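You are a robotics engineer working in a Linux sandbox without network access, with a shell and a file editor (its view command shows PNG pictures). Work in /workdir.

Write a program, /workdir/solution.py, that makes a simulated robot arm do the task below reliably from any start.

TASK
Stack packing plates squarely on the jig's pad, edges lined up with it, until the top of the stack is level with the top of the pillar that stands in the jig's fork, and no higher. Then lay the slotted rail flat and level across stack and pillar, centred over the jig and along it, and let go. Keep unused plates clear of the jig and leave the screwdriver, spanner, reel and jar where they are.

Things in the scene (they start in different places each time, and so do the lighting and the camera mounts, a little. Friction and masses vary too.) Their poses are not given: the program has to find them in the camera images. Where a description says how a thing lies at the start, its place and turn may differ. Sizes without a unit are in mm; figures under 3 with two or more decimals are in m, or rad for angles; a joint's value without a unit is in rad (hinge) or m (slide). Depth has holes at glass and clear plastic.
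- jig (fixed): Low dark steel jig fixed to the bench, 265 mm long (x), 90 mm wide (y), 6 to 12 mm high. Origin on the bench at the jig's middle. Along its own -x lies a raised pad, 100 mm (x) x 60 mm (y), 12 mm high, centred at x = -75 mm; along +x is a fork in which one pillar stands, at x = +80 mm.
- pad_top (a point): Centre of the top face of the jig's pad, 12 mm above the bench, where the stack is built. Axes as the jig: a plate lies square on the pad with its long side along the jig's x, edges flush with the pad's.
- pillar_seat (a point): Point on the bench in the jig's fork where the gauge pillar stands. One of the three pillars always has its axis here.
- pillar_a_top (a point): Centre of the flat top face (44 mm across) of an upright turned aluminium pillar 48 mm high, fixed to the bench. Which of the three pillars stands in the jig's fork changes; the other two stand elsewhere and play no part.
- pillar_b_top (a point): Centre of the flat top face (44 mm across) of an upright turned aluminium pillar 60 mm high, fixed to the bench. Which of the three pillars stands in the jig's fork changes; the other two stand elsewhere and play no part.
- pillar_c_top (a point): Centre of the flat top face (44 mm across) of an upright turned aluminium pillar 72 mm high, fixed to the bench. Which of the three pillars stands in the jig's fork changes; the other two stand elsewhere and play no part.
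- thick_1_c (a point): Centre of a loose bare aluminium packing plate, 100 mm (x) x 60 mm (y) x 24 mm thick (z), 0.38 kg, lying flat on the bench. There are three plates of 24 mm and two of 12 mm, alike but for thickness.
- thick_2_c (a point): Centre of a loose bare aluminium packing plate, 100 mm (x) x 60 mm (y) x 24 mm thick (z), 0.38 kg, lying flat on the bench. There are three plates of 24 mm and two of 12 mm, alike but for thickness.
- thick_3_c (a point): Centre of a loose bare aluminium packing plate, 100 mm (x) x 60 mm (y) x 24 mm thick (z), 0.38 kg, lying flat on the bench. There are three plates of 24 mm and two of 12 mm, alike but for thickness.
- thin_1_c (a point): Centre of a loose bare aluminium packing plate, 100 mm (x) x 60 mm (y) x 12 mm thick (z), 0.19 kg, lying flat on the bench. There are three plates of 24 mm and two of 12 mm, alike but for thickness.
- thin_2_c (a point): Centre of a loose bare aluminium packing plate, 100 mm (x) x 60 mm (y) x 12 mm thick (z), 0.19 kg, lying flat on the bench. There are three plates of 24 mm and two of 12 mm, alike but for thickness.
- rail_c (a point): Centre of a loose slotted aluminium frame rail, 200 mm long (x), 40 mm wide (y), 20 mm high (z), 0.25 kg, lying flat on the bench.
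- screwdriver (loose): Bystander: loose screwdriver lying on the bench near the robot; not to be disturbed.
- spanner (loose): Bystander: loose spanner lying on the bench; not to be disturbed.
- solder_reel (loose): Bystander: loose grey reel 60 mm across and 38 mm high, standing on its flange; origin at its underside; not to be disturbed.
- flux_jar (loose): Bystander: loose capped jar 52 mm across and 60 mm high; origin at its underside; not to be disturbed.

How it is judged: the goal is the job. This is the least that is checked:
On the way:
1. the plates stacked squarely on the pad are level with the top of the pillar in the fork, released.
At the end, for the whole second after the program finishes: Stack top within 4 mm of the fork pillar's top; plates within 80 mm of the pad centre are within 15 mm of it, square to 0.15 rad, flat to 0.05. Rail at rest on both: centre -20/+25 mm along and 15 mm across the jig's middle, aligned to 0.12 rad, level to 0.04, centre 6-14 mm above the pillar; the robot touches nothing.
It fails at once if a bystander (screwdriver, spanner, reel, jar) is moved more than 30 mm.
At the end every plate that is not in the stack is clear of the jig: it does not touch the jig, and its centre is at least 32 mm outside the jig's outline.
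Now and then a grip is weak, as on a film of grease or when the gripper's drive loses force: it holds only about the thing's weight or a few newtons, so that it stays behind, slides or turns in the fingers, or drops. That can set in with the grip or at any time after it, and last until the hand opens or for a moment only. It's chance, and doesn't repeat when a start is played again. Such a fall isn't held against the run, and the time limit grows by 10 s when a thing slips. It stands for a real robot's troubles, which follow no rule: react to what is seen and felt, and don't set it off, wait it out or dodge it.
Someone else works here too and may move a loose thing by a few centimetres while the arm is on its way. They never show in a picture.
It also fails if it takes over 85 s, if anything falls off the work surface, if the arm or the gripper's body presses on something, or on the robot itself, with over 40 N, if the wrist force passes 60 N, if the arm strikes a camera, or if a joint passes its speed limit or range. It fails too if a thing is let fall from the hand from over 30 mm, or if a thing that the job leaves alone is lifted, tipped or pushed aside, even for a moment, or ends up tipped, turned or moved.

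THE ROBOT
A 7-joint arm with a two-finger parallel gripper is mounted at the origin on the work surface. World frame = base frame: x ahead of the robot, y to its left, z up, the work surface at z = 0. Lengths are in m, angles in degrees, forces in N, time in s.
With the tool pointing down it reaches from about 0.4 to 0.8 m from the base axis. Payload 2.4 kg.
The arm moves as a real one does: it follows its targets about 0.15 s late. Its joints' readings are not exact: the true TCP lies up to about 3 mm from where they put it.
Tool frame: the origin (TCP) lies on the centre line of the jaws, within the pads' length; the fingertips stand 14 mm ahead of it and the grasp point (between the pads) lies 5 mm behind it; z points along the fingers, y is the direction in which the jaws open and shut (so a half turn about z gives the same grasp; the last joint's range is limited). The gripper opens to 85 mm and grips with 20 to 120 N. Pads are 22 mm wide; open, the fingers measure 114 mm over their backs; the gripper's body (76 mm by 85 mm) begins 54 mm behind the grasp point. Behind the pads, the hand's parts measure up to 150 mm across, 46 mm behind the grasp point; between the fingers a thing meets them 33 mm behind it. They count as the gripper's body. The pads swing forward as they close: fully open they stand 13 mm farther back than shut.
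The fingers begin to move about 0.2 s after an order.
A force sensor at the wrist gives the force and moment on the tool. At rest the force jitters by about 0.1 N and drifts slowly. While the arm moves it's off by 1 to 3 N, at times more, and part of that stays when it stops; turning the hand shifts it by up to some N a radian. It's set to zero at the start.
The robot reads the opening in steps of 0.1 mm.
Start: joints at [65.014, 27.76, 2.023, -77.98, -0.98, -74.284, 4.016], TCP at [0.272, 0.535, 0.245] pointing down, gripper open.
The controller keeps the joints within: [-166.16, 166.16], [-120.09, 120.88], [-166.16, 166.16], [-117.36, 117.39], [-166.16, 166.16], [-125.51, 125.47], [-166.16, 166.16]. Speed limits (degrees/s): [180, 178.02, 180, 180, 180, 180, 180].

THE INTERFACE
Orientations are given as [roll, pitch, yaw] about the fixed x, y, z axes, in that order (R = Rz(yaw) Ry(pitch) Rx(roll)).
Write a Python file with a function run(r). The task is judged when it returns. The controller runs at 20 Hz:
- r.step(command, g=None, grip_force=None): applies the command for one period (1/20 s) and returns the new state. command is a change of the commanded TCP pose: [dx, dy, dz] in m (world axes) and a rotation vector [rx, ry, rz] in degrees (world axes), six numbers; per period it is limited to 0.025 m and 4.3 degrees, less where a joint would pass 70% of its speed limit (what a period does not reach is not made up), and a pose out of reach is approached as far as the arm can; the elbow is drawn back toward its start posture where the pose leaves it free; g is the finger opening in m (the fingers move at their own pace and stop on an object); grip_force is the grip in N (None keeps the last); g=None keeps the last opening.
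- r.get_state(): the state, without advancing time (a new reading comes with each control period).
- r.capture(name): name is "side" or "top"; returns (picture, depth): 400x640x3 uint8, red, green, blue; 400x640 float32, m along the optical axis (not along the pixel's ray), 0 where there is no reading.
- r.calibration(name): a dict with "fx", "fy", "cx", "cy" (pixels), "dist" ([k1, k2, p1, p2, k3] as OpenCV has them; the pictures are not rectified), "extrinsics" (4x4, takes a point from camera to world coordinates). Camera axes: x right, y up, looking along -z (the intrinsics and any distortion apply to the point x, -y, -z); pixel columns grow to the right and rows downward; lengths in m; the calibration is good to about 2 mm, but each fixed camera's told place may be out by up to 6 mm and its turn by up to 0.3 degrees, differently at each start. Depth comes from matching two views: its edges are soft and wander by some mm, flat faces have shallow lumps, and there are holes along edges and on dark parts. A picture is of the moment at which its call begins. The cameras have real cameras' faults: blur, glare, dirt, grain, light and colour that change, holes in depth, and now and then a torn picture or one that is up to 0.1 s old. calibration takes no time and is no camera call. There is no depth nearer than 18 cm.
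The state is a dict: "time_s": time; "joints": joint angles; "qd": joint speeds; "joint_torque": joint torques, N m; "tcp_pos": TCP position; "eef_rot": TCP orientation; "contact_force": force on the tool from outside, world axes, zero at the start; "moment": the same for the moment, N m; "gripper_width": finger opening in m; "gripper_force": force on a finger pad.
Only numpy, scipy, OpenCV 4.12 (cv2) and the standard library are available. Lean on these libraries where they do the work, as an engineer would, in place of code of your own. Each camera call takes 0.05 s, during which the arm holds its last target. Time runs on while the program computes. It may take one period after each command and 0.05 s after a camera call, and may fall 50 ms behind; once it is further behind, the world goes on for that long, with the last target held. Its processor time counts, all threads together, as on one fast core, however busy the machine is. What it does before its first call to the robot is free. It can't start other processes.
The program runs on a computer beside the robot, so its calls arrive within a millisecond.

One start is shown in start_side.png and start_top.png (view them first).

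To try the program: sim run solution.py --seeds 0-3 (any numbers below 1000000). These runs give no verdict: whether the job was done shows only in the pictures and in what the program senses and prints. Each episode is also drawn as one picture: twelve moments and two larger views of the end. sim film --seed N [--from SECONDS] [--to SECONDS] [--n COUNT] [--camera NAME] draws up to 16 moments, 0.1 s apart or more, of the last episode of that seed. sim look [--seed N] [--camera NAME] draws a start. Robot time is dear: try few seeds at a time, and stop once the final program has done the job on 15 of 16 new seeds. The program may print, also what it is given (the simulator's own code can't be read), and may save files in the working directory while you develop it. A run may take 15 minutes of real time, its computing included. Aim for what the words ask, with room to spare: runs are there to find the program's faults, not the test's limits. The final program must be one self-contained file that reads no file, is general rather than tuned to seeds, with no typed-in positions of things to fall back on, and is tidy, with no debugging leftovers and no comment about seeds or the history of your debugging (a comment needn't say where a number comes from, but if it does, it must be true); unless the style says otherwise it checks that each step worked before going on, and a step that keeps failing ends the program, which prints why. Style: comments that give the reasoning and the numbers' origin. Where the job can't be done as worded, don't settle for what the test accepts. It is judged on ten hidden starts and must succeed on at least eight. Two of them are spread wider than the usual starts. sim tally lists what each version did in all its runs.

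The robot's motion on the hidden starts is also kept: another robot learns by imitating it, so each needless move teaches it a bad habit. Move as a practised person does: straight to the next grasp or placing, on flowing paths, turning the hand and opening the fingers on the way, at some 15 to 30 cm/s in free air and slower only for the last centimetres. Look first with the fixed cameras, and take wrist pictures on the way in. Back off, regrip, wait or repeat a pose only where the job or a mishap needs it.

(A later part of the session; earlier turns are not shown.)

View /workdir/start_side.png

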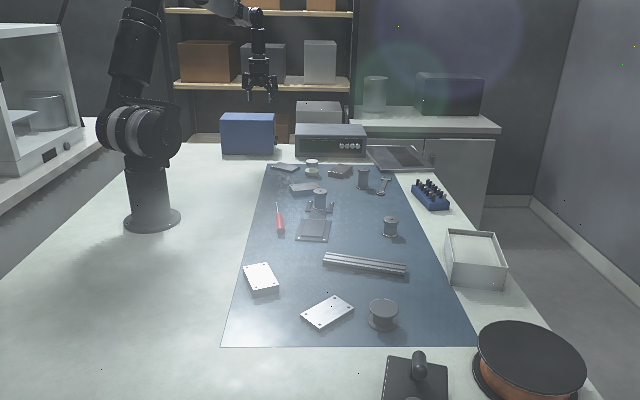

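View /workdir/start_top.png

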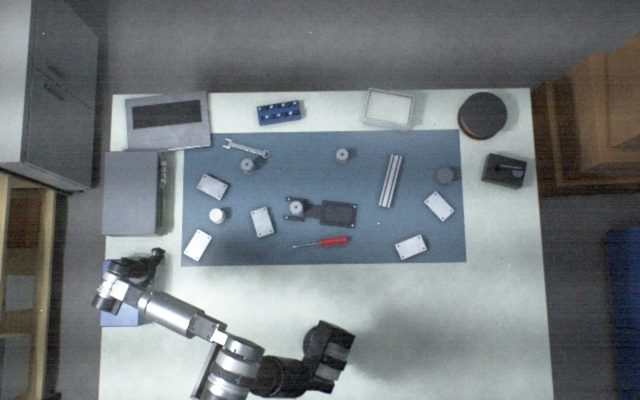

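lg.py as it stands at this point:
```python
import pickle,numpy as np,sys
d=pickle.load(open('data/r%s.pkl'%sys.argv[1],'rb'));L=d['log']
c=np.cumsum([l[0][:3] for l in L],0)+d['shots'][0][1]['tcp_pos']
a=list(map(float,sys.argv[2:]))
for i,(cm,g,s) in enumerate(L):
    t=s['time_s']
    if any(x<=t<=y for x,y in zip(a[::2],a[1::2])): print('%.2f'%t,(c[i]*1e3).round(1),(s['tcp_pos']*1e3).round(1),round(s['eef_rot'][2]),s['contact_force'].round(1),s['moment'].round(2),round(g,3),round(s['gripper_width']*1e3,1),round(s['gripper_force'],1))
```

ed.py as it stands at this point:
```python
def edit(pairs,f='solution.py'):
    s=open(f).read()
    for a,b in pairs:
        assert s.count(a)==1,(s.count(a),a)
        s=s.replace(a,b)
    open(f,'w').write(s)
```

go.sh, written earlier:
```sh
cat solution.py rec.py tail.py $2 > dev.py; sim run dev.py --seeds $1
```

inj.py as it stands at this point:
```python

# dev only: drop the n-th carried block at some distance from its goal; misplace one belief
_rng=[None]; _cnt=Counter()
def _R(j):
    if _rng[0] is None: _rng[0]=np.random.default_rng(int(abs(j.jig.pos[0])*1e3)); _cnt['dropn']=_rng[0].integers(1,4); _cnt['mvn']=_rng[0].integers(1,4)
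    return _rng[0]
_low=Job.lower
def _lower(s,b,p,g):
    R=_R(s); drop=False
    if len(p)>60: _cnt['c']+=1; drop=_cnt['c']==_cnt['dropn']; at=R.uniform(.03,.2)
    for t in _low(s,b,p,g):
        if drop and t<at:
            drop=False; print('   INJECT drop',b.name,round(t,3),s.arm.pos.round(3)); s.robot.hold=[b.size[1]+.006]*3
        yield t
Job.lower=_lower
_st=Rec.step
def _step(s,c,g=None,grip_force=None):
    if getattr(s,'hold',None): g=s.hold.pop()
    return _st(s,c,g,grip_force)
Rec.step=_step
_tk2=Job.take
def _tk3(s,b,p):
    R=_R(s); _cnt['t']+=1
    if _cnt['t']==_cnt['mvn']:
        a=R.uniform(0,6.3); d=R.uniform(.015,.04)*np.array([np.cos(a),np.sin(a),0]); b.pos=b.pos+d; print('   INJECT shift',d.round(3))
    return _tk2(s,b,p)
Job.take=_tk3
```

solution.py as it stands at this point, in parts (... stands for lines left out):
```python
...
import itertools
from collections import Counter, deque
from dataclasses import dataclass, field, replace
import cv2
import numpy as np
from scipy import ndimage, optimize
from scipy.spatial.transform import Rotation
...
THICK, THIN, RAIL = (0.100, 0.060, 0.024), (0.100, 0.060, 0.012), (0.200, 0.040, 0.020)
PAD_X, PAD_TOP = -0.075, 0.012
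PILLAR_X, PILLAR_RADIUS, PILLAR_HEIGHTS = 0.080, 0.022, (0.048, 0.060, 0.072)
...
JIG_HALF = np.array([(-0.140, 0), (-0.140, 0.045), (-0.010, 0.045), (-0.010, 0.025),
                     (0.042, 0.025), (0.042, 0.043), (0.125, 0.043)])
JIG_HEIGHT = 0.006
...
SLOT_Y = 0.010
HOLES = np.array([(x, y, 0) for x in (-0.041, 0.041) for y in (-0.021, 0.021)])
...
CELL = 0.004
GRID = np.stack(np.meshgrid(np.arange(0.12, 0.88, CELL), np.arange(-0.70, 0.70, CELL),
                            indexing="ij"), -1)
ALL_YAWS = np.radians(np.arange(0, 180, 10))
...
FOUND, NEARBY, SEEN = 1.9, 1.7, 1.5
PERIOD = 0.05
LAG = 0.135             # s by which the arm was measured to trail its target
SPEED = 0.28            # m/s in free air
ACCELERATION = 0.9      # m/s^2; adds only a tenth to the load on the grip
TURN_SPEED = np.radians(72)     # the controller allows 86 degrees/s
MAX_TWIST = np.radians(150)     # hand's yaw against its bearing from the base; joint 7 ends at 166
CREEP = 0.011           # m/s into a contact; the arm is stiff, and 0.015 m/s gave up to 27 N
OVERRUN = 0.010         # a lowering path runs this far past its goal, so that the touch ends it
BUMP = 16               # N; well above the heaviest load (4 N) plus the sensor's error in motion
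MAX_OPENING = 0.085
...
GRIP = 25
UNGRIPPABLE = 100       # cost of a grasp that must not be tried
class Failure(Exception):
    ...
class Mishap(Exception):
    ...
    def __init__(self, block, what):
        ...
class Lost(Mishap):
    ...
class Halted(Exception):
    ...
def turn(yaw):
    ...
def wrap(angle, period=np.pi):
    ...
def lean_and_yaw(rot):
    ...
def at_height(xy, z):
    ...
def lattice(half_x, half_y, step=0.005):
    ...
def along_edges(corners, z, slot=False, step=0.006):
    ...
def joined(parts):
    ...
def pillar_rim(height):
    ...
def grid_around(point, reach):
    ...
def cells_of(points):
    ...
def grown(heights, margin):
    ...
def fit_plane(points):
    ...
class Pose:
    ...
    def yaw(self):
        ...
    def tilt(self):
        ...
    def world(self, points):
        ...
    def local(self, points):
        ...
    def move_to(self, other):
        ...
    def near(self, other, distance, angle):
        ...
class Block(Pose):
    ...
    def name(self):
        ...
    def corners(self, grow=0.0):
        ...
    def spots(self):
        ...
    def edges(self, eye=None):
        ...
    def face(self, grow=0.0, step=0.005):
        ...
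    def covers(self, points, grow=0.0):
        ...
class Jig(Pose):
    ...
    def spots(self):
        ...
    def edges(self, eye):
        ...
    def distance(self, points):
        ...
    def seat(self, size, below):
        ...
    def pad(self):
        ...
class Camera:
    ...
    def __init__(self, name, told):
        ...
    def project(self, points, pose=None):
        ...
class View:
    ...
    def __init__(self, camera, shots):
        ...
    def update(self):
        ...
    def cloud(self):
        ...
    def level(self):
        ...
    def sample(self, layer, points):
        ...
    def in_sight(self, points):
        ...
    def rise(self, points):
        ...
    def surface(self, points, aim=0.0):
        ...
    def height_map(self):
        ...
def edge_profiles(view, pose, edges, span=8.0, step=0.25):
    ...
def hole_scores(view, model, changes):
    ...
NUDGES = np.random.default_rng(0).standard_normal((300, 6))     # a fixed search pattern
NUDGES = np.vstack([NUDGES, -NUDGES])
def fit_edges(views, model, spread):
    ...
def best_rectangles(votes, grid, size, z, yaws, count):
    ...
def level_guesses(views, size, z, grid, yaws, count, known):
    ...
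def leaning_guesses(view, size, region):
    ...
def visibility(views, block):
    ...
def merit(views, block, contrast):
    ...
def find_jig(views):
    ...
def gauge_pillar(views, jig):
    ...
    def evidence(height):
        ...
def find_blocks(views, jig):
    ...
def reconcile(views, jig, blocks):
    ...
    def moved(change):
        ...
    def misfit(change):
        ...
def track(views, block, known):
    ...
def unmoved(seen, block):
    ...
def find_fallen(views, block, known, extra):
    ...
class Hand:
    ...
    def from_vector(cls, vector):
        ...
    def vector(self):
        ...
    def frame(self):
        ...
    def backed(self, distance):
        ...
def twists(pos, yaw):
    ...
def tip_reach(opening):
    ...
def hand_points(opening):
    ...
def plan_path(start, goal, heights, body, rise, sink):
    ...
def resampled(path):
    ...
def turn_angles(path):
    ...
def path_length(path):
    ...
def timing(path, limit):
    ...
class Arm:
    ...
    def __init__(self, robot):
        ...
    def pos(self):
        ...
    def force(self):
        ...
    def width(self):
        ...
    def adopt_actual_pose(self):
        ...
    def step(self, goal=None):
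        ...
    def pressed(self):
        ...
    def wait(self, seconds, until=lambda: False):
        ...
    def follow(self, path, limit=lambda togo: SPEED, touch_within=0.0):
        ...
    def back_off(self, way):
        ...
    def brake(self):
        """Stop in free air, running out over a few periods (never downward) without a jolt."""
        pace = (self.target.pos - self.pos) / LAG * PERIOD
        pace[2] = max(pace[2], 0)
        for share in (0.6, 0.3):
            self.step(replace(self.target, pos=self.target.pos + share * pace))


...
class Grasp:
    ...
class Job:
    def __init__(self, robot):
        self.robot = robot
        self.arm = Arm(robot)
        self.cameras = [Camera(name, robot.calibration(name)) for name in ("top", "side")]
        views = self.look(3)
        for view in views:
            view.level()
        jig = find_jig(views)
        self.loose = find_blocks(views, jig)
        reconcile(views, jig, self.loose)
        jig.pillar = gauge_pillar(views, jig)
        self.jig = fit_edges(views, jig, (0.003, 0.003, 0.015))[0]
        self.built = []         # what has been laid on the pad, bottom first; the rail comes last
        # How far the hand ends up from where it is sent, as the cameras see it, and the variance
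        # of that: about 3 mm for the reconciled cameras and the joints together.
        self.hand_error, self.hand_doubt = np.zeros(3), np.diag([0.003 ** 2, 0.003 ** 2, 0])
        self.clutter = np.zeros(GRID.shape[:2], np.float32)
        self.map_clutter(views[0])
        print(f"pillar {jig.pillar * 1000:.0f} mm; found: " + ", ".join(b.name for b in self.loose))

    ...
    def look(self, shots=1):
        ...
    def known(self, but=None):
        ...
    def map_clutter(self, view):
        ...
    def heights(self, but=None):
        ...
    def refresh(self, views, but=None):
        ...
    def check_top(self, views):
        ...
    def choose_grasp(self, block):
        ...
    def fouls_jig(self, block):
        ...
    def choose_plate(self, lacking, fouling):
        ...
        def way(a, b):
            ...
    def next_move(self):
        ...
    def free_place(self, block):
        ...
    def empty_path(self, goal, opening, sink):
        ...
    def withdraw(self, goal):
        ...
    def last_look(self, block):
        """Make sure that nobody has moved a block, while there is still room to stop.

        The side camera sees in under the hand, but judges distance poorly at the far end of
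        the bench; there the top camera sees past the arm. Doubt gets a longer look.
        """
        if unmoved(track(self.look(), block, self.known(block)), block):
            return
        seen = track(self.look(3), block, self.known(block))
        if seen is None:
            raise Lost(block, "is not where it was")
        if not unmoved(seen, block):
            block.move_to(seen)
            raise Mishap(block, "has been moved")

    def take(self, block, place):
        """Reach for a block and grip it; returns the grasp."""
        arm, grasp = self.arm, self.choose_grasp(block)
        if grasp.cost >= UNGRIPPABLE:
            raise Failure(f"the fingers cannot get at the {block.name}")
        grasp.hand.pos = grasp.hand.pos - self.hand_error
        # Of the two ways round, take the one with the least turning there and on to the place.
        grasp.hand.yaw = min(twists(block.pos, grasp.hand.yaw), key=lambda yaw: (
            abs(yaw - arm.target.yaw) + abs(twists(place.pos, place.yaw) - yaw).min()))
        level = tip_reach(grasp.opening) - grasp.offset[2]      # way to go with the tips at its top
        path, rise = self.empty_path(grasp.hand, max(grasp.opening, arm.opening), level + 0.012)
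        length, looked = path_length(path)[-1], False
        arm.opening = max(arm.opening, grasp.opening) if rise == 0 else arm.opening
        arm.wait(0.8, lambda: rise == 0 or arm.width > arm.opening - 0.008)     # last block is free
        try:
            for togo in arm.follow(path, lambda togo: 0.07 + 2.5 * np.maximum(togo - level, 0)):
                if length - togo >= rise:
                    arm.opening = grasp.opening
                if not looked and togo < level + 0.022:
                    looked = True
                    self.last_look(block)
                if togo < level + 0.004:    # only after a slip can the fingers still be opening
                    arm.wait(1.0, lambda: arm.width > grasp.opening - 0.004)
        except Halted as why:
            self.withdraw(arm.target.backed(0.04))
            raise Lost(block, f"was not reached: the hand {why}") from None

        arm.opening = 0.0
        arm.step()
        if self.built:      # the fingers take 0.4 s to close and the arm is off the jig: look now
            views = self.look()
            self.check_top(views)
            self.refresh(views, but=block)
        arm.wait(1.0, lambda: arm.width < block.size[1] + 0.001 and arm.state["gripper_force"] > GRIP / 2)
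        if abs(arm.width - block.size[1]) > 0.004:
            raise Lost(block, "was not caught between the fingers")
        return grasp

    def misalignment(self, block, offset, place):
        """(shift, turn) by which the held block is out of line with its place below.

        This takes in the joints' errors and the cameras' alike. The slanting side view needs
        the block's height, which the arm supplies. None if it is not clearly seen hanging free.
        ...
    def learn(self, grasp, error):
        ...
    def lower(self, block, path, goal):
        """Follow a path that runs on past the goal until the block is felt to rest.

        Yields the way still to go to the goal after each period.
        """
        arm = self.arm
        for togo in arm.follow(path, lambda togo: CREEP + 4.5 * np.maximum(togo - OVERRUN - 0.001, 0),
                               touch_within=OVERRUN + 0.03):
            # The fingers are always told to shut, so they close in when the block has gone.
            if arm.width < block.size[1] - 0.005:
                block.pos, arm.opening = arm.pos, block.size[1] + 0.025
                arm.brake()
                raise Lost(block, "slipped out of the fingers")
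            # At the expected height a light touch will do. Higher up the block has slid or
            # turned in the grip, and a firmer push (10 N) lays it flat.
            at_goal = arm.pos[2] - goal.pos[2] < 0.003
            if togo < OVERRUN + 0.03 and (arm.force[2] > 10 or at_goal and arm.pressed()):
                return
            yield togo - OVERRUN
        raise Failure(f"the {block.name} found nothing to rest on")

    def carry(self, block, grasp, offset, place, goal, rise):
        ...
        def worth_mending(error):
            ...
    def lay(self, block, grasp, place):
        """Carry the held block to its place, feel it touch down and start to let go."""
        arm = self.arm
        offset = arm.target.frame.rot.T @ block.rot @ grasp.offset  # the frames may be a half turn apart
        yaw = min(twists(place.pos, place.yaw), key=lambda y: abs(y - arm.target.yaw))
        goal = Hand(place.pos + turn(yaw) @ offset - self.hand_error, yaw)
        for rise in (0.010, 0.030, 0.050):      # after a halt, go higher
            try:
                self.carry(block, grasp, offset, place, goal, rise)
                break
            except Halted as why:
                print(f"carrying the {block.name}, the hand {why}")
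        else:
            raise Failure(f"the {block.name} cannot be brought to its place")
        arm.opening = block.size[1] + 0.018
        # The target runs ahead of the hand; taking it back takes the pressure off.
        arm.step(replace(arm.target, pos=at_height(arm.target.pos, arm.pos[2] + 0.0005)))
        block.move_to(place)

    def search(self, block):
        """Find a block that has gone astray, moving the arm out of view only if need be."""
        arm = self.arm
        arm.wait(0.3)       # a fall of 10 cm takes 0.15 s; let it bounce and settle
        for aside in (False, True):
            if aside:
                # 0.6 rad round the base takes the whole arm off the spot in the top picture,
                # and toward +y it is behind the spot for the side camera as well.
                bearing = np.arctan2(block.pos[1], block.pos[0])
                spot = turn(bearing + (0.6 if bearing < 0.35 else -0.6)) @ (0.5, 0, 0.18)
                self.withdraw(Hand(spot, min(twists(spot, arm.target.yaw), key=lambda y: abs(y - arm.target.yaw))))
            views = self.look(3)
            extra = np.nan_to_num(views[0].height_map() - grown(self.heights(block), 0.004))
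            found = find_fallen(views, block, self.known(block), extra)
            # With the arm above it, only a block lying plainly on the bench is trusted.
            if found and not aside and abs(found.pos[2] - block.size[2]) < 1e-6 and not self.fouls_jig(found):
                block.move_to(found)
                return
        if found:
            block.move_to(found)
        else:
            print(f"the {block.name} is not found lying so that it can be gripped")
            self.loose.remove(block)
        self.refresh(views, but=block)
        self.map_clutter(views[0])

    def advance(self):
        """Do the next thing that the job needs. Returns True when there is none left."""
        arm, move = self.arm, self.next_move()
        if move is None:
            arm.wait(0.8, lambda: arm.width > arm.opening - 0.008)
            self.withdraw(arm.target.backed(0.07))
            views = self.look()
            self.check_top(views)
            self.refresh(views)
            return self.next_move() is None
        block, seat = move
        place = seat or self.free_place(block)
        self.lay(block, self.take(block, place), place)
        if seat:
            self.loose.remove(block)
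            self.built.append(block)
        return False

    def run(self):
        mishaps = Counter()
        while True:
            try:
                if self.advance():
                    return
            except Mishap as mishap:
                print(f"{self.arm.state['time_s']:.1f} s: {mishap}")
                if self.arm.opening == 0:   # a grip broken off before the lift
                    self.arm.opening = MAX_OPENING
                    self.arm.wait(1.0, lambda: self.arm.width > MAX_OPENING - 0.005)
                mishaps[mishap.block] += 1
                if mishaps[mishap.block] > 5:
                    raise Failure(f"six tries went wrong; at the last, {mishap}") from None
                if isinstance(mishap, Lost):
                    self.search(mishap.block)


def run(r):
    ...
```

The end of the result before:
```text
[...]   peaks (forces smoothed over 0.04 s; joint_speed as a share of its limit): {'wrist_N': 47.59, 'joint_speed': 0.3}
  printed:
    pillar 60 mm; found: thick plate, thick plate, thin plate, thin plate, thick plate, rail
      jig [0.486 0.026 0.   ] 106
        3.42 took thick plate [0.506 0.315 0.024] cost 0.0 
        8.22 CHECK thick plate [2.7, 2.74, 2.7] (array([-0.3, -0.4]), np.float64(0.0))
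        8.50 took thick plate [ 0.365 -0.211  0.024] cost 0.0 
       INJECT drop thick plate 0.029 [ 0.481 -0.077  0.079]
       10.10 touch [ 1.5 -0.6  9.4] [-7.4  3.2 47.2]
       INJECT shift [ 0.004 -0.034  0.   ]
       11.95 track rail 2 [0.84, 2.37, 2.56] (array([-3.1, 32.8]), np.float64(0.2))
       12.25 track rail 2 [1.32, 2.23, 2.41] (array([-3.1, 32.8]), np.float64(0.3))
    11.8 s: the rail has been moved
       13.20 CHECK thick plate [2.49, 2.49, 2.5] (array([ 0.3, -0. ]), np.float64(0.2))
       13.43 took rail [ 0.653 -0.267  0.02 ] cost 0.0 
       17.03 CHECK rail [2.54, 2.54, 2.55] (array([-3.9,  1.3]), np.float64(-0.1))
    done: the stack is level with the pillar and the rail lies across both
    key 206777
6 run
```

```bash
cd /workdir; cat > pk.py <<'E'
import pickle,numpy as np,sys
for k in sys.argv[1:]:
    L=pickle.load(open('data/r%s.pkl'%k,'rb'))['log']
    print(k,[(round(s['time_s'],2),s['contact_force'].round().tolist()) for _,_,s in L if np.linalg.norm(s['contact_force'])>19])
E
python3 pk.py 221237; python3 lg.py 221237 11.8 12.6 17.5 18.1;  sim film --seed 24 --from 11.8 --to 19.5 --n 12
```

```text
221237 [(3.53, [-5.0, -1.0, 18.0]), (12.23, [-10.0, -3.0, 58.0]), (12.28, [-4.0, -2.0, 40.0]), (12.33, [-7.0, -2.0, 46.0]), (12.38, [4.0, -4.0, 26.0]), (12.43, [6.0, -3.0, 20.0])]
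11.83 [548.4 -62.1  70.3] [529.6 -98.2  76.4] -94 [ 3.  -0.6 -3.4] [ 0.01 -0.   -0.06] 0.066 59.5 29.4
11.88 [554.7 -50.2  67.9] [536.1 -85.9  75.2] -94 [ 2.5 -0.3 -3.7] [ 0.02 -0.01 -0.07] 0.0 59.5 29.4
11.93 [560.  -40.3  65.2] [542.8 -73.8  73.8] -95 [1.7 0.  0.5] [ 0.01 -0.   -0.05] 0.0 65.0 0.0
11.98 [564.1 -32.4  62.3] [549.4 -62.   72. ] -96 [ 2.  -0.1 -0.2] [ 0.02  0.   -0.05] 0.0 66.0 0.0
12.03 [567.3 -26.3  59.3] [555.2 -51.3  69.8] -96 [-4.  -6.5  3. ] [-0.47  0.58 -0.06] 0.0 66.0 0.6
12.08 [569.7 -21.9  56.1] [560.  -41.8  67.2] -97 [ 2.1  0.5 -0.1] [ 0.04 -0.06 -0.05] 0.0 60.2 0.0
12.13 [571.2 -18.9  52.7] [563.6 -33.8  64.2] -97 [ 1.8  1.  -0.3] [ 0.02 -0.02 -0.06] 0.0 52.8 0.0
12.18 [572.9 -15.6  52.7] [566.5 -27.7  61. ] -97 [ 1.8 -2.2  5.9] [-0.95  0.34  0.03] 0.085 45.4 4.4
12.23 [573.7 -14.   52.7] [568.4 -24.5  59.9] -97 [-10.1  -2.6  57.5] [-0.66  2.43 -0.12] 0.085 39.1 28.3
12.28 [573.7 -14.   52.7] [571.3 -22.9  60.6] -98 [-3.7 -2.4 39.7] [-0.53  1.65 -0.08] 0.085 33.4 19.9
12.33 [573.7 -14.   52.7] [573.5 -20.9  61.2] -98 [-6.8 -1.8 45.6] [-0.49  2.03 -0.12] 0.085 25.5 22.8
12.38 [573.7 -14.   52.7] [576.3 -19.4  61. ] -98 [ 4.2 -4.  25.9] [-0.78  0.11 -0.  ] 0.085 31.4 13.0
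12.43 [573.7 -14.   52.7] [577.8 -17.8  60.4] -98 [ 6.  -3.4 20.5] [-0.55 -0.37  0.05] 0.085 38.8 10.3
12.48 [573.7 -14.   52.7] [577.9 -16.   59.6] -98 [ 4.8 -1.2  8.3] [-0.17 -0.24  0.01] 0.085 46.2 4.2
12.53 [573.7 -14.   52.7] [577.1 -14.4  58.3] -98 [ 3.4 -0.   2.8] [-0.02 -0.17 -0.04] 0.085 53.6 1.4
17.70 [546.6 -44.5  36. ] [547.  -44.   36.5] -113 [ 2.  -0.1  0. ] [-0.03 -0.01 -0.04] 0.0 73.9 0.0
17.75 [546.6 -44.5  36. ] [547.  -44.1  36.5] -113 [ 1.9 -0.  -0.1] [-0.    0.   -0.05] 0.0 67.0 0.0
17.80 [546.6 -44.5  36. ] [547.2 -44.3  36.4] -113 [ 5. -0.  5.] [ 0.08 -0.09 -0.02] 0.0 59.8 4.1
17.85 [546.6 -44.5  36. ] [547.4 -44.3  36.6] -113 [1.8 0.  6.4] [ 0.07  0.01 -0.05] 0.0 59.5 27.2
17.90 [546.6 -44.5  37.2] [547.4 -44.4  36.6] -113 [-0.   0.4  9.4] [ 0.16  0.39 -0.03] 0.0 59.5 27.6
17.95 [546.6 -44.5  40.6] [547.4 -44.3  36.6] -113 [ 1.9 -0.2  3.1] [ 0.02  0.06 -0.04] 0.0 59.5 26.9
18.00 [546.6 -44.5  46. ] [547.1 -44.2  36.8] -113 [ 2.5 -0.2 -4.4] [ 0.01 -0.04 -0.06] 0.0 59.5 27.8
18.05 [548.8 -42.1  49.4] [546.1 -44.   38.2] -113 [ 1.6  0.2 -4.8] [ 0.    0.02 -0.05] 0.0 59.5 27.8
18.10 [553.1 -37.5  51.3] [545.2 -43.8  40.9] -113 [ 1.  -0.6 -4.2] [-0.04  0.09 -0.07] 0.0 59.5 27.8
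picture: /workdir/pics/part_0_24.png
```

View /workdir/pics/part_0_24.png

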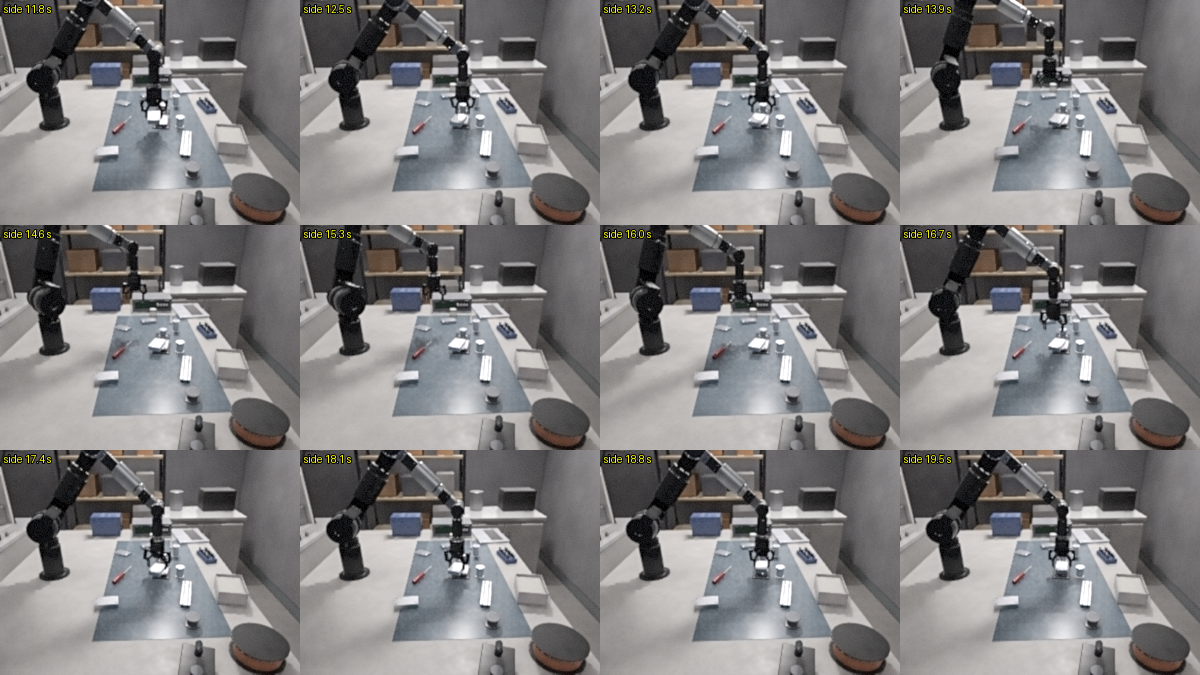

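```bash
cd /workdir; cat > e7.py <<'E'
from ed import edit
edit([
('''        """Stop in free air, running out over a few periods (never downward) without a jolt."""
        pace = (self.target.pos - self.pos) / LAG * PERIOD
        pace[2] = max(pace[2], 0)
        for share in (0.6, 0.3):
            self.step(replace(self.target, pos=self.target.pos + share * pace))
''','''        """Run out a move and rise 2 cm, so as not to come down on a block that has just fallen."""
        pace = (self.target.pos - self.pos) / LAG * PERIOD
        z = max(self.target.pos[2], self.pos[2] + 0.02)
        for share in (0.6, 0.3, 0.0):
            self.step(replace(self.target, pos=at_height(self.target.pos + share * pace, z)))
'''),
('''        arm.opening = 0.0
        arm.step()
        if self.built:      # the fingers take 0.4 s to close and the arm is off the jig: look now
            views = self.look()
            self.check_top(views)
            self.refresh(views, but=block)
        arm.wait(1.0, lambda: arm.width < block.size[1] + 0.001 and arm.state["gripper_force"] > GRIP / 2)
        if abs(arm.width - block.size[1]) > 0.004:
            raise Lost(block, "was not caught between the fingers")
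        return grasp
''','''        try:
            self.grip(block)
        except Mishap:
            arm.opening = grasp.opening
            arm.wait(1.0, lambda: arm.width > grasp.opening - 0.005)
            raise
        return grasp

    def grip(self, block):
        arm, width = self.arm, block.size[1]
        # Told to close 12 mm too far, the fingers show at once when the block has gone, yet
        # hardly swing down after it.
        arm.opening = width - 0.012
        arm.step()
        if self.built:      # the fingers take 0.4 s to close and the arm is off the jig: look now
            views = self.look()
            self.check_top(views)
            self.refresh(views, but=block)
        arm.wait(1.0, lambda: arm.width < width + 0.001 and arm.state["gripper_force"] > GRIP / 2)
        if abs(arm.width - width) > 0.003:
            raise Lost(block, "was not caught between the fingers")
'''),
('''                if self.arm.opening == 0:   # a grip broken off before the lift
                    self.arm.opening = MAX_OPENING
                    self.arm.wait(1.0, lambda: self.arm.width > MAX_OPENING - 0.005)
''',''),
('''        arm = self.arm
        for togo in arm.follow(path, lambda togo: CREEP + 4.5 * np.maximum(togo - OVERRUN - 0.001, 0),
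                               touch_within=OVERRUN + 0.03):
            # The fingers are always told to shut, so they close in when the block has gone.
            if arm.width < block.size[1] - 0.005:
''','''        def limit(togo):
            # A block may have slid down by nearly its thickness and still be held. The wrist
            # was measured to get about 1 N per mm/s of impact, so stay under 35 mm/s that far.
            height = np.maximum(togo - OVERRUN - 0.001, 0)
            slide = block.size[2] - 0.007
            return np.where(height < slide, CREEP + (0.035 - CREEP) * height / slide, 0.035 + 6 * (height - slide))

        arm = self.arm
        for togo in arm.follow(path, limit, touch_within=OVERRUN + 0.03):
            if arm.width < block.size[1] - 0.004:
'''),
('''        if unmoved(track(self.look(), block, self.known(block)), block):
            return
        seen = track(self.look(3), block, self.known(block))
        if seen is None:
            raise Lost(block, "is not where it was")
        if not unmoved(seen, block):
            block.move_to(seen)
            raise Mishap(block, "has been moved")
''','''        first = track(self.look(), block, self.known(block))
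        if unmoved(first, block):
            return
        seen = track(self.look(1 if first else 3), block, self.known(block))
        if seen is None:
            raise Lost(block, "is not where it was")
        if not unmoved(seen, block):
            block.move_to(seen)
            raise Mishap(block, "has been moved")
'''),
("Doubt gets a longer look.","Doubt gets a second look."),
('''        self.lay(block, self.take(block, place), place)
''','''        # A block that slipped out at the last moment may have fallen right into its seat.
        if not (seat and block.near(seat, 0.004, 0.04) and block.tilt < 0.04):
            self.lay(block, self.take(block, place), place)
'''),
('''        self.map_clutter(views[0])

    def advance''','''        self.map_clutter(views[0])

    def advance'''),
])
edit([("s.robot.hold=[b.size[1]+.006]*3","s.robot.hold=[b.size[1]+.004]*2"),("R.integers","R.integers") if 0 else ("integers(1,4); _cnt['mvn']=_rng[0].integers(1,4)","integers(2,4); _cnt['mvn']=0")],'inj.py')
E
python3 e7.py; rm -f data/ro*; rm -rf old; sh go.sh 24-31 inj.py | grep -v -e drawn -e align -e merits -e track
```

```text
seed 24: ran (29.64 s, 1.74 s of it while the program computed)
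  peaks (forces smoothed over 0.04 s; joint_speed as a share of its limit): {'wrist_N': 10.11, 'joint_speed': 0.27}; upsets: ['thick_1 was moved 35 mm at 1.7 s']
  printed:
    pillar 48 mm; found: thin plate, thick plate, thin plate, thick plate, thick plate, rail
      jig [0.578 0.057 0.   ] 82
        3.53 took thin plate [0.496 0.208 0.012] cost 0.0 
        9.28 CHECK thin plate [2.94, 2.95, 2.87] (array([ 1.3, -0.7]), np.float64(0.0))
        9.54 took thick plate [ 0.356 -0.42   0.024] cost 0.0 
    10.1 s: the thick plate slipped out of the fingers
      fallen [3.18, 0.74, 0.87] (array([ 0.364, -0.414,  0.024]), 103, 0)
       11.92 CHECK thin plate [2.75, 2.77, 2.69] (array([ 1.3, -0.7]), np.float64(0.1))
       12.17 took thick plate [ 0.364 -0.414  0.024] cost 0.0 
       INJECT drop thick plate 0.132 [ 0.503 -0.153  0.079]
    14.2 s: the thick plate slipped out of the fingers
      fallen [2.33, 1.02, 3.01] (array([ 0.528, -0.115,  0.03 ]), 83, 7)
      fallen [2.4, 0.98, 3.08] (array([ 0.528, -0.115,  0.03 ]), 83, 7)
       19.77 took thick plate [ 0.528 -0.115  0.03 ] cost 0.6 (array([ 0.   ,  0.   , -0.012]), 0.08499999999999999)
       24.18 CHECK thick plate [2.8, 2.81, 2.73] (array([ 0.1, -0.2]), np.float64(0.1))
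       24.42 took rail [ 0.661 -0.241  0.02 ] cost 0.0 
       28.17 CHECK rail [2.53, 2.53, 2.5] (array([-0.5,  0.9]), np.float64(-0.0))
    done: the stack is level with the pillar and the rail lies across both
    key 221237
seed 25: ran (18.32 s, 0.92 s of it while the program computed)
  peaks (forces smoothed over 0.04 s; joint_speed as a share of its limit): {'wrist_N': 27.56, 'joint_speed': 0.3}
  printed:
    pillar 60 mm; found: thick plate, thick plate, thin plate, thin plate, thick plate, rail
      jig [0.486 0.026 0.   ] 106
        3.46 took thick plate [0.506 0.315 0.024] cost 0.0 
        8.71 CHECK thick plate [2.65, 2.67, 2.65] (array([-0.3, -0.2]), np.float64(0.0))
        8.99 took thick plate [ 0.365 -0.211  0.024] cost 0.0 
       INJECT drop thick plate 0.031 [ 0.482 -0.076  0.079]
       10.39 touch [-1.8 -2.1 18.9] [-6.4 -1.6 34.9]
       12.69 CHECK thick plate [2.55, 2.55, 2.55] (array([ 1.8, -0.3]), np.float64(-0.7))
       12.93 took rail [ 0.652 -0.266  0.02 ] cost 0.0 
       16.88 CHECK rail [2.55, 2.56, 2.56] (array([ 4.1, -0.1]), np.float64(-0.0))
    done: the stack is level with the pillar and the rail lies across both
    key 206777
seed 26: ran (27.19 s, 1.44 s of it while the program computed)
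  peaks (forces smoothed over 0.04 s; joint_speed as a share of its limit): {'wrist_N': 11.1, 'joint_speed': 0.5}
  printed:
    pillar 60 mm; found: thick plate, thick plate, thin plate, thin plate, thick plate, rail
      jig [ 0.543 -0.028  0.   ] 98
        3.53 took thick plate [0.529 0.331 0.024] cost 0.0 
        9.88 CHECK thick plate [2.48, 2.49, 2.5] (array([ 2.6, -1.9]), np.float64(-0.1))
       10.16 took thick plate [ 0.434 -0.367  0.024] cost 0.0 
       15.86 CHECK thick plate [2.4, 2.41, 2.34] (array([ 0.6, -0.2]), np.float64(0.0))
       16.09 took rail [ 0.531 -0.235  0.02 ] cost 0.0 
       INJECT drop rail 0.096 [ 0.544 -0.135  0.11 ]
    17.5 s: the rail slipped out of the fingers
      fallen [1.02, 0.99, 1.91] (array([ 0.536, -0.049,  0.084]), 110, 9)
      fallen [1.06, 1.21, 2.41] (array([ 0.541, -0.053,  0.079]), 107, 2)
       22.73 took rail [ 0.541 -0.053  0.079] cost 0.6 (array([0., 0., 0.]), 0.065)
       25.68 CHECK rail [2.63, 2.62, 2.62] (array([-0.7, -0.2]), np.float64(0.2))
    done: the stack is level with the pillar and the rail lies across both
    key 235751
seed 27: ran (27.39 s, 1.39 s of it while the program computed)
  peaks (forces smoothed over 0.04 s; joint_speed as a share of its limit): {'wrist_N': 12.62, 'joint_speed': 0.31}; upsets: ['thick_1 was moved 32 mm at 11.5 s']
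  printed:
    pillar 48 mm; found: thin plate, thick plate, thick plate, thin plate, thick plate, rail
      jig [0.612 0.131 0.   ] 77
        2.98 took thin plate [0.467 0.428 0.012] cost 0.0 
        7.68 CHECK thin plate [2.46, 2.46, 2.46] (array([ 0.5, -0.8]), np.float64(0.9))
        7.96 took thick plate [0.457 0.244 0.024] cost 0.0 
       12.81 CHECK thick plate [2.43, 2.42, 2.41] (array([ 0.8, -1.4]), np.float64(-0.2))
       13.04 took rail [ 0.644 -0.201  0.02 ] cost 0.4 (array([0., 0., 0.]), 0.065)
       INJECT drop rail 0.058 [0.621 0.056 0.109]
    14.9 s: the rail slipped out of the fingers
      fallen [0.75, 0.81, 2.33] (array([0.613, 0.121, 0.068]), 79, 4)
      fallen [0.87, 0.78, 2.36] (array([0.613, 0.122, 0.068]), 78, 2)
       20.58 took rail [0.613 0.122 0.068] cost 0.2 (array([ 0.   ,  0.   , -0.005]), 0.065)
       21.83 CHECK rail [2.19, 2.25, 2.22] (array([-7.3, -2.8]), np.float64(1.9))
       22.13 CHECK rail [2.34, 2.4, 2.35] (array([-11.3,  -2.8]), np.float64(1.9))
    21.7 s: the rail lies out of line
       23.45 took rail [0.612 0.119 0.068] cost 0.0 
       25.90 CHECK rail [2.44, 2.43, 2.41] (array([-1.1, -0.9]), np.float64(0.0))
    done: the stack is level with the pillar and the rail lies across both
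    key 210157
seed 28: ran (40.63 s, 1.77 s of it while the program computed)
  peaks (forces smoothed over 0.04 s; joint_speed as a share of its limit): {'wrist_N': 14.79, 'joint_speed': 0.46}
  printed:
    pillar 72 mm; found: thin plate, thick plate, thick plate, thin plate, rail, thick plate
      jig [ 0.537 -0.008  0.   ] 73
        3.41 took thin plate [0.524 0.295 0.012] cost 0.0 
        8.26 CHECK thin plate [2.53, 2.52, 2.52] (array([-0.3, -0.4]), np.float64(-0.2))
        8.51 took thick plate [ 0.493 -0.238  0.024] cost 0.0 
       13.21 CHECK thick plate [2.61, 2.59, 2.58] (array([-0.8, -0. ]), np.float64(0.2))
       13.47 took thick plate [0.377 0.183 0.024] cost 0.0 
       INJECT drop thick plate 0.161 [0.436 0.073 0.08 ]
    14.9 s: the thick plate slipped out of the fingers
      fallen [2.6, 1.04] (array([ 0.454, -0.013,  0.024]), 71, 0)
      fallen [2.65, 0.97, 2.7] (array([ 0.455, -0.014,  0.024]), 72, 0)
       19.75 CHECK thick plate [1.6, 1.65, 2.37] (array([ -5.6, -10. ]), np.float64(-14.9))
       20.05 CHECK thick plate [1.78, 1.79, 2.51] (array([ -5.6, -10. ]), np.float64(-14.9))
    19.6 s: the thick plate lies out of line
       20.99 took thick plate [ 0.455 -0.014  0.024] cost 2.9 (array([0.03 , 0.   , 0.003]), 0.08499999999999999)
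       25.49 took thick plate [ 0.523 -0.088  0.048] cost 0.0 
       29.39 CHECK thick plate [2.64, 2.64, 2.65] (array([-0. , -0.2]), np.float64(0.1))
       29.64 took thick plate [0.428 0.104 0.024] cost 0.0 
       35.04 CHECK thick plate [2.8, 2.75, 2.79] (array([ 0.6, -0. ]), np.float64(-0.1))
       35.31 took rail [ 0.661 -0.214  0.02 ] cost 0.0 
       39.21 CHECK rail [2.54, 2.33, 2.56] (array([-3.1, -0.2]), np.float64(0.0))
    done: the stack is level with the pillar and the rail lies across both
    key 230933
seed 29: ran (26.81 s, 1.41 s of it while the program computed)
  peaks (forces smoothed over 0.04 s; joint_speed as a share of its limit): {'wrist_N': 19.65, 'joint_speed': 0.41}
  printed:
    pillar 60 mm; found: thin plate, thin plate, thick plate, thick plate, thick plate, rail
      jig [0.447 0.103 0.   ] 82
        3.00 took thick plate [0.405 0.442 0.024] cost 0.0 
        8.70 CHECK thick plate [2.56, 2.53, 2.52] (array([ 0.1, -2.1]), np.float64(-0.1))
        8.98 took thick plate [0.378 0.297 0.024] cost 0.0 
       INJECT drop thick plate 0.085 [0.415 0.126 0.101]
    10.6 s: the thick plate slipped out of the fingers
      fallen [1.02, 1.14] None
      fallen [1.08, 1.05, 2.72] (array([0.425, 0.041, 0.056]), 86, 4)
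       15.71 took thick plate [0.425 0.041 0.056] cost 1.0 (array([ 0.   ,  0.   , -0.003]), 0.08499999999999999)
       20.51 CHECK thick plate [2.61, 2.61, 2.62] (array([ 0.6, -0.9]), np.float64(2.6))
       20.76 took rail [ 0.624 -0.33   0.02 ] cost 0.0 
       25.36 CHECK rail [2.38, 2.41, 2.39] (array([-1.4, -0.5]), np.float64(0.1))
    done: the stack is level with the pillar and the rail lies across both
    key 235179
seed 30: ran (24.66 s, 1.41 s of it while the program computed)
  peaks (forces smoothed over 0.04 s; joint_speed as a share of its limit): {'wrist_N': 16.78, 'joint_speed': 0.48}
  printed:
    pillar 48 mm; found: thin plate, thick plate, thick plate, thick plate, thin plate, rail
      jig [ 0.505 -0.026  0.   ] 94
        3.15 took thin plate [0.504 0.389 0.012] cost 0.5 (array([0.   , 0.   , 0.003]), 0.08499999999999999)
        8.70 CHECK thin plate [2.6, 2.62, 2.6] (array([-4.3,  1.1]), np.float64(0.1))
        8.98 took thick plate [ 0.386 -0.22   0.024] cost 0.0 
       13.58 CHECK thick plate [2.26, 2.24, 2.16] (array([1.7, 1.6]), np.float64(0.4))
       13.83 took rail [ 0.499 -0.292  0.02 ] cost 0.0 
       INJECT drop rail 0.139 [ 0.503 -0.182  0.101]
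    15.2 s: the rail slipped out of the fingers
      fallen [1.29, 0.88, 2.27] (array([ 0.495, -0.086,  0.067]), 83, 10)
      fallen [1.0, 1.03, 2.29] (array([ 0.495, -0.086,  0.066]), 83, 2)
       20.25 took rail [ 0.495 -0.086  0.066] cost 0.6 (array([0., 0., 0.]), 0.065)
       23.15 CHECK rail [2.54, 2.51, 2.54] (array([-4. ,  0.5]), np.float64(0.2))
    done: the stack is level with the pillar and the rail lies across both
    key 212765
seed 31: ran (29.98 s, 0.93 s of it while the program computed)
  peaks (forces smoothed over 0.04 s; joint_speed as a share of its limit): {'wrist_N': 16.22, 'joint_speed': 0.55}; upsets: ['thick_1 was moved 18 mm at 1.6 s']
  printed:
    pillar 72 mm; found: thin plate, thin plate, thick plate, thick plate, thick plate
      jig [ 0.496 -0.063  0.   ] 89
        3.38 took thick plate [0.444 0.344 0.024] cost 0.0 
        9.12 CHECK thick plate [2.03, 2.73, 2.72] (array([16.4,  1.2]), np.float64(0.0))
        9.43 CHECK thick plate [2.16, 2.91, 2.93] (array([16.5,  1.4]), np.float64(-0.0))
    9.0 s: the thick plate lies out of line
       11.78 took thick plate [ 0.494 -0.122  0.036] cost 0.0 
       15.53 CHECK thick plate [2.64, 2.63, 2.62] (array([-0.7,  1.2]), np.float64(-0.0))
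       15.82 took thin plate [ 0.321 -0.347  0.012] cost 0.0 
       INJECT drop thin plate 0.132 [ 0.401 -0.252  0.077]
    17.2 s: the thin plate slipped out of the fingers
      fallen [2.61, 1.17, 2.59] (array([ 0.405, -0.165,  0.012]), 102, 0)
       20.14 CHECK thick plate [2.68, 2.71, 2.69] (array([-0.1,  0.9]), np.float64(0.3))
       20.43 took thick plate [0.396 0.153 0.024] cost 0.0 
       26.18 CHECK thick plate [2.69, 2.67, 2.69] (array([0.4, 0.4]), np.float64(0.0))
       26.43 took thin plate [ 0.543 -0.425  0.012] cost 0.0 
    stopped: the rail is not to be found
    key 210967
8 run
```

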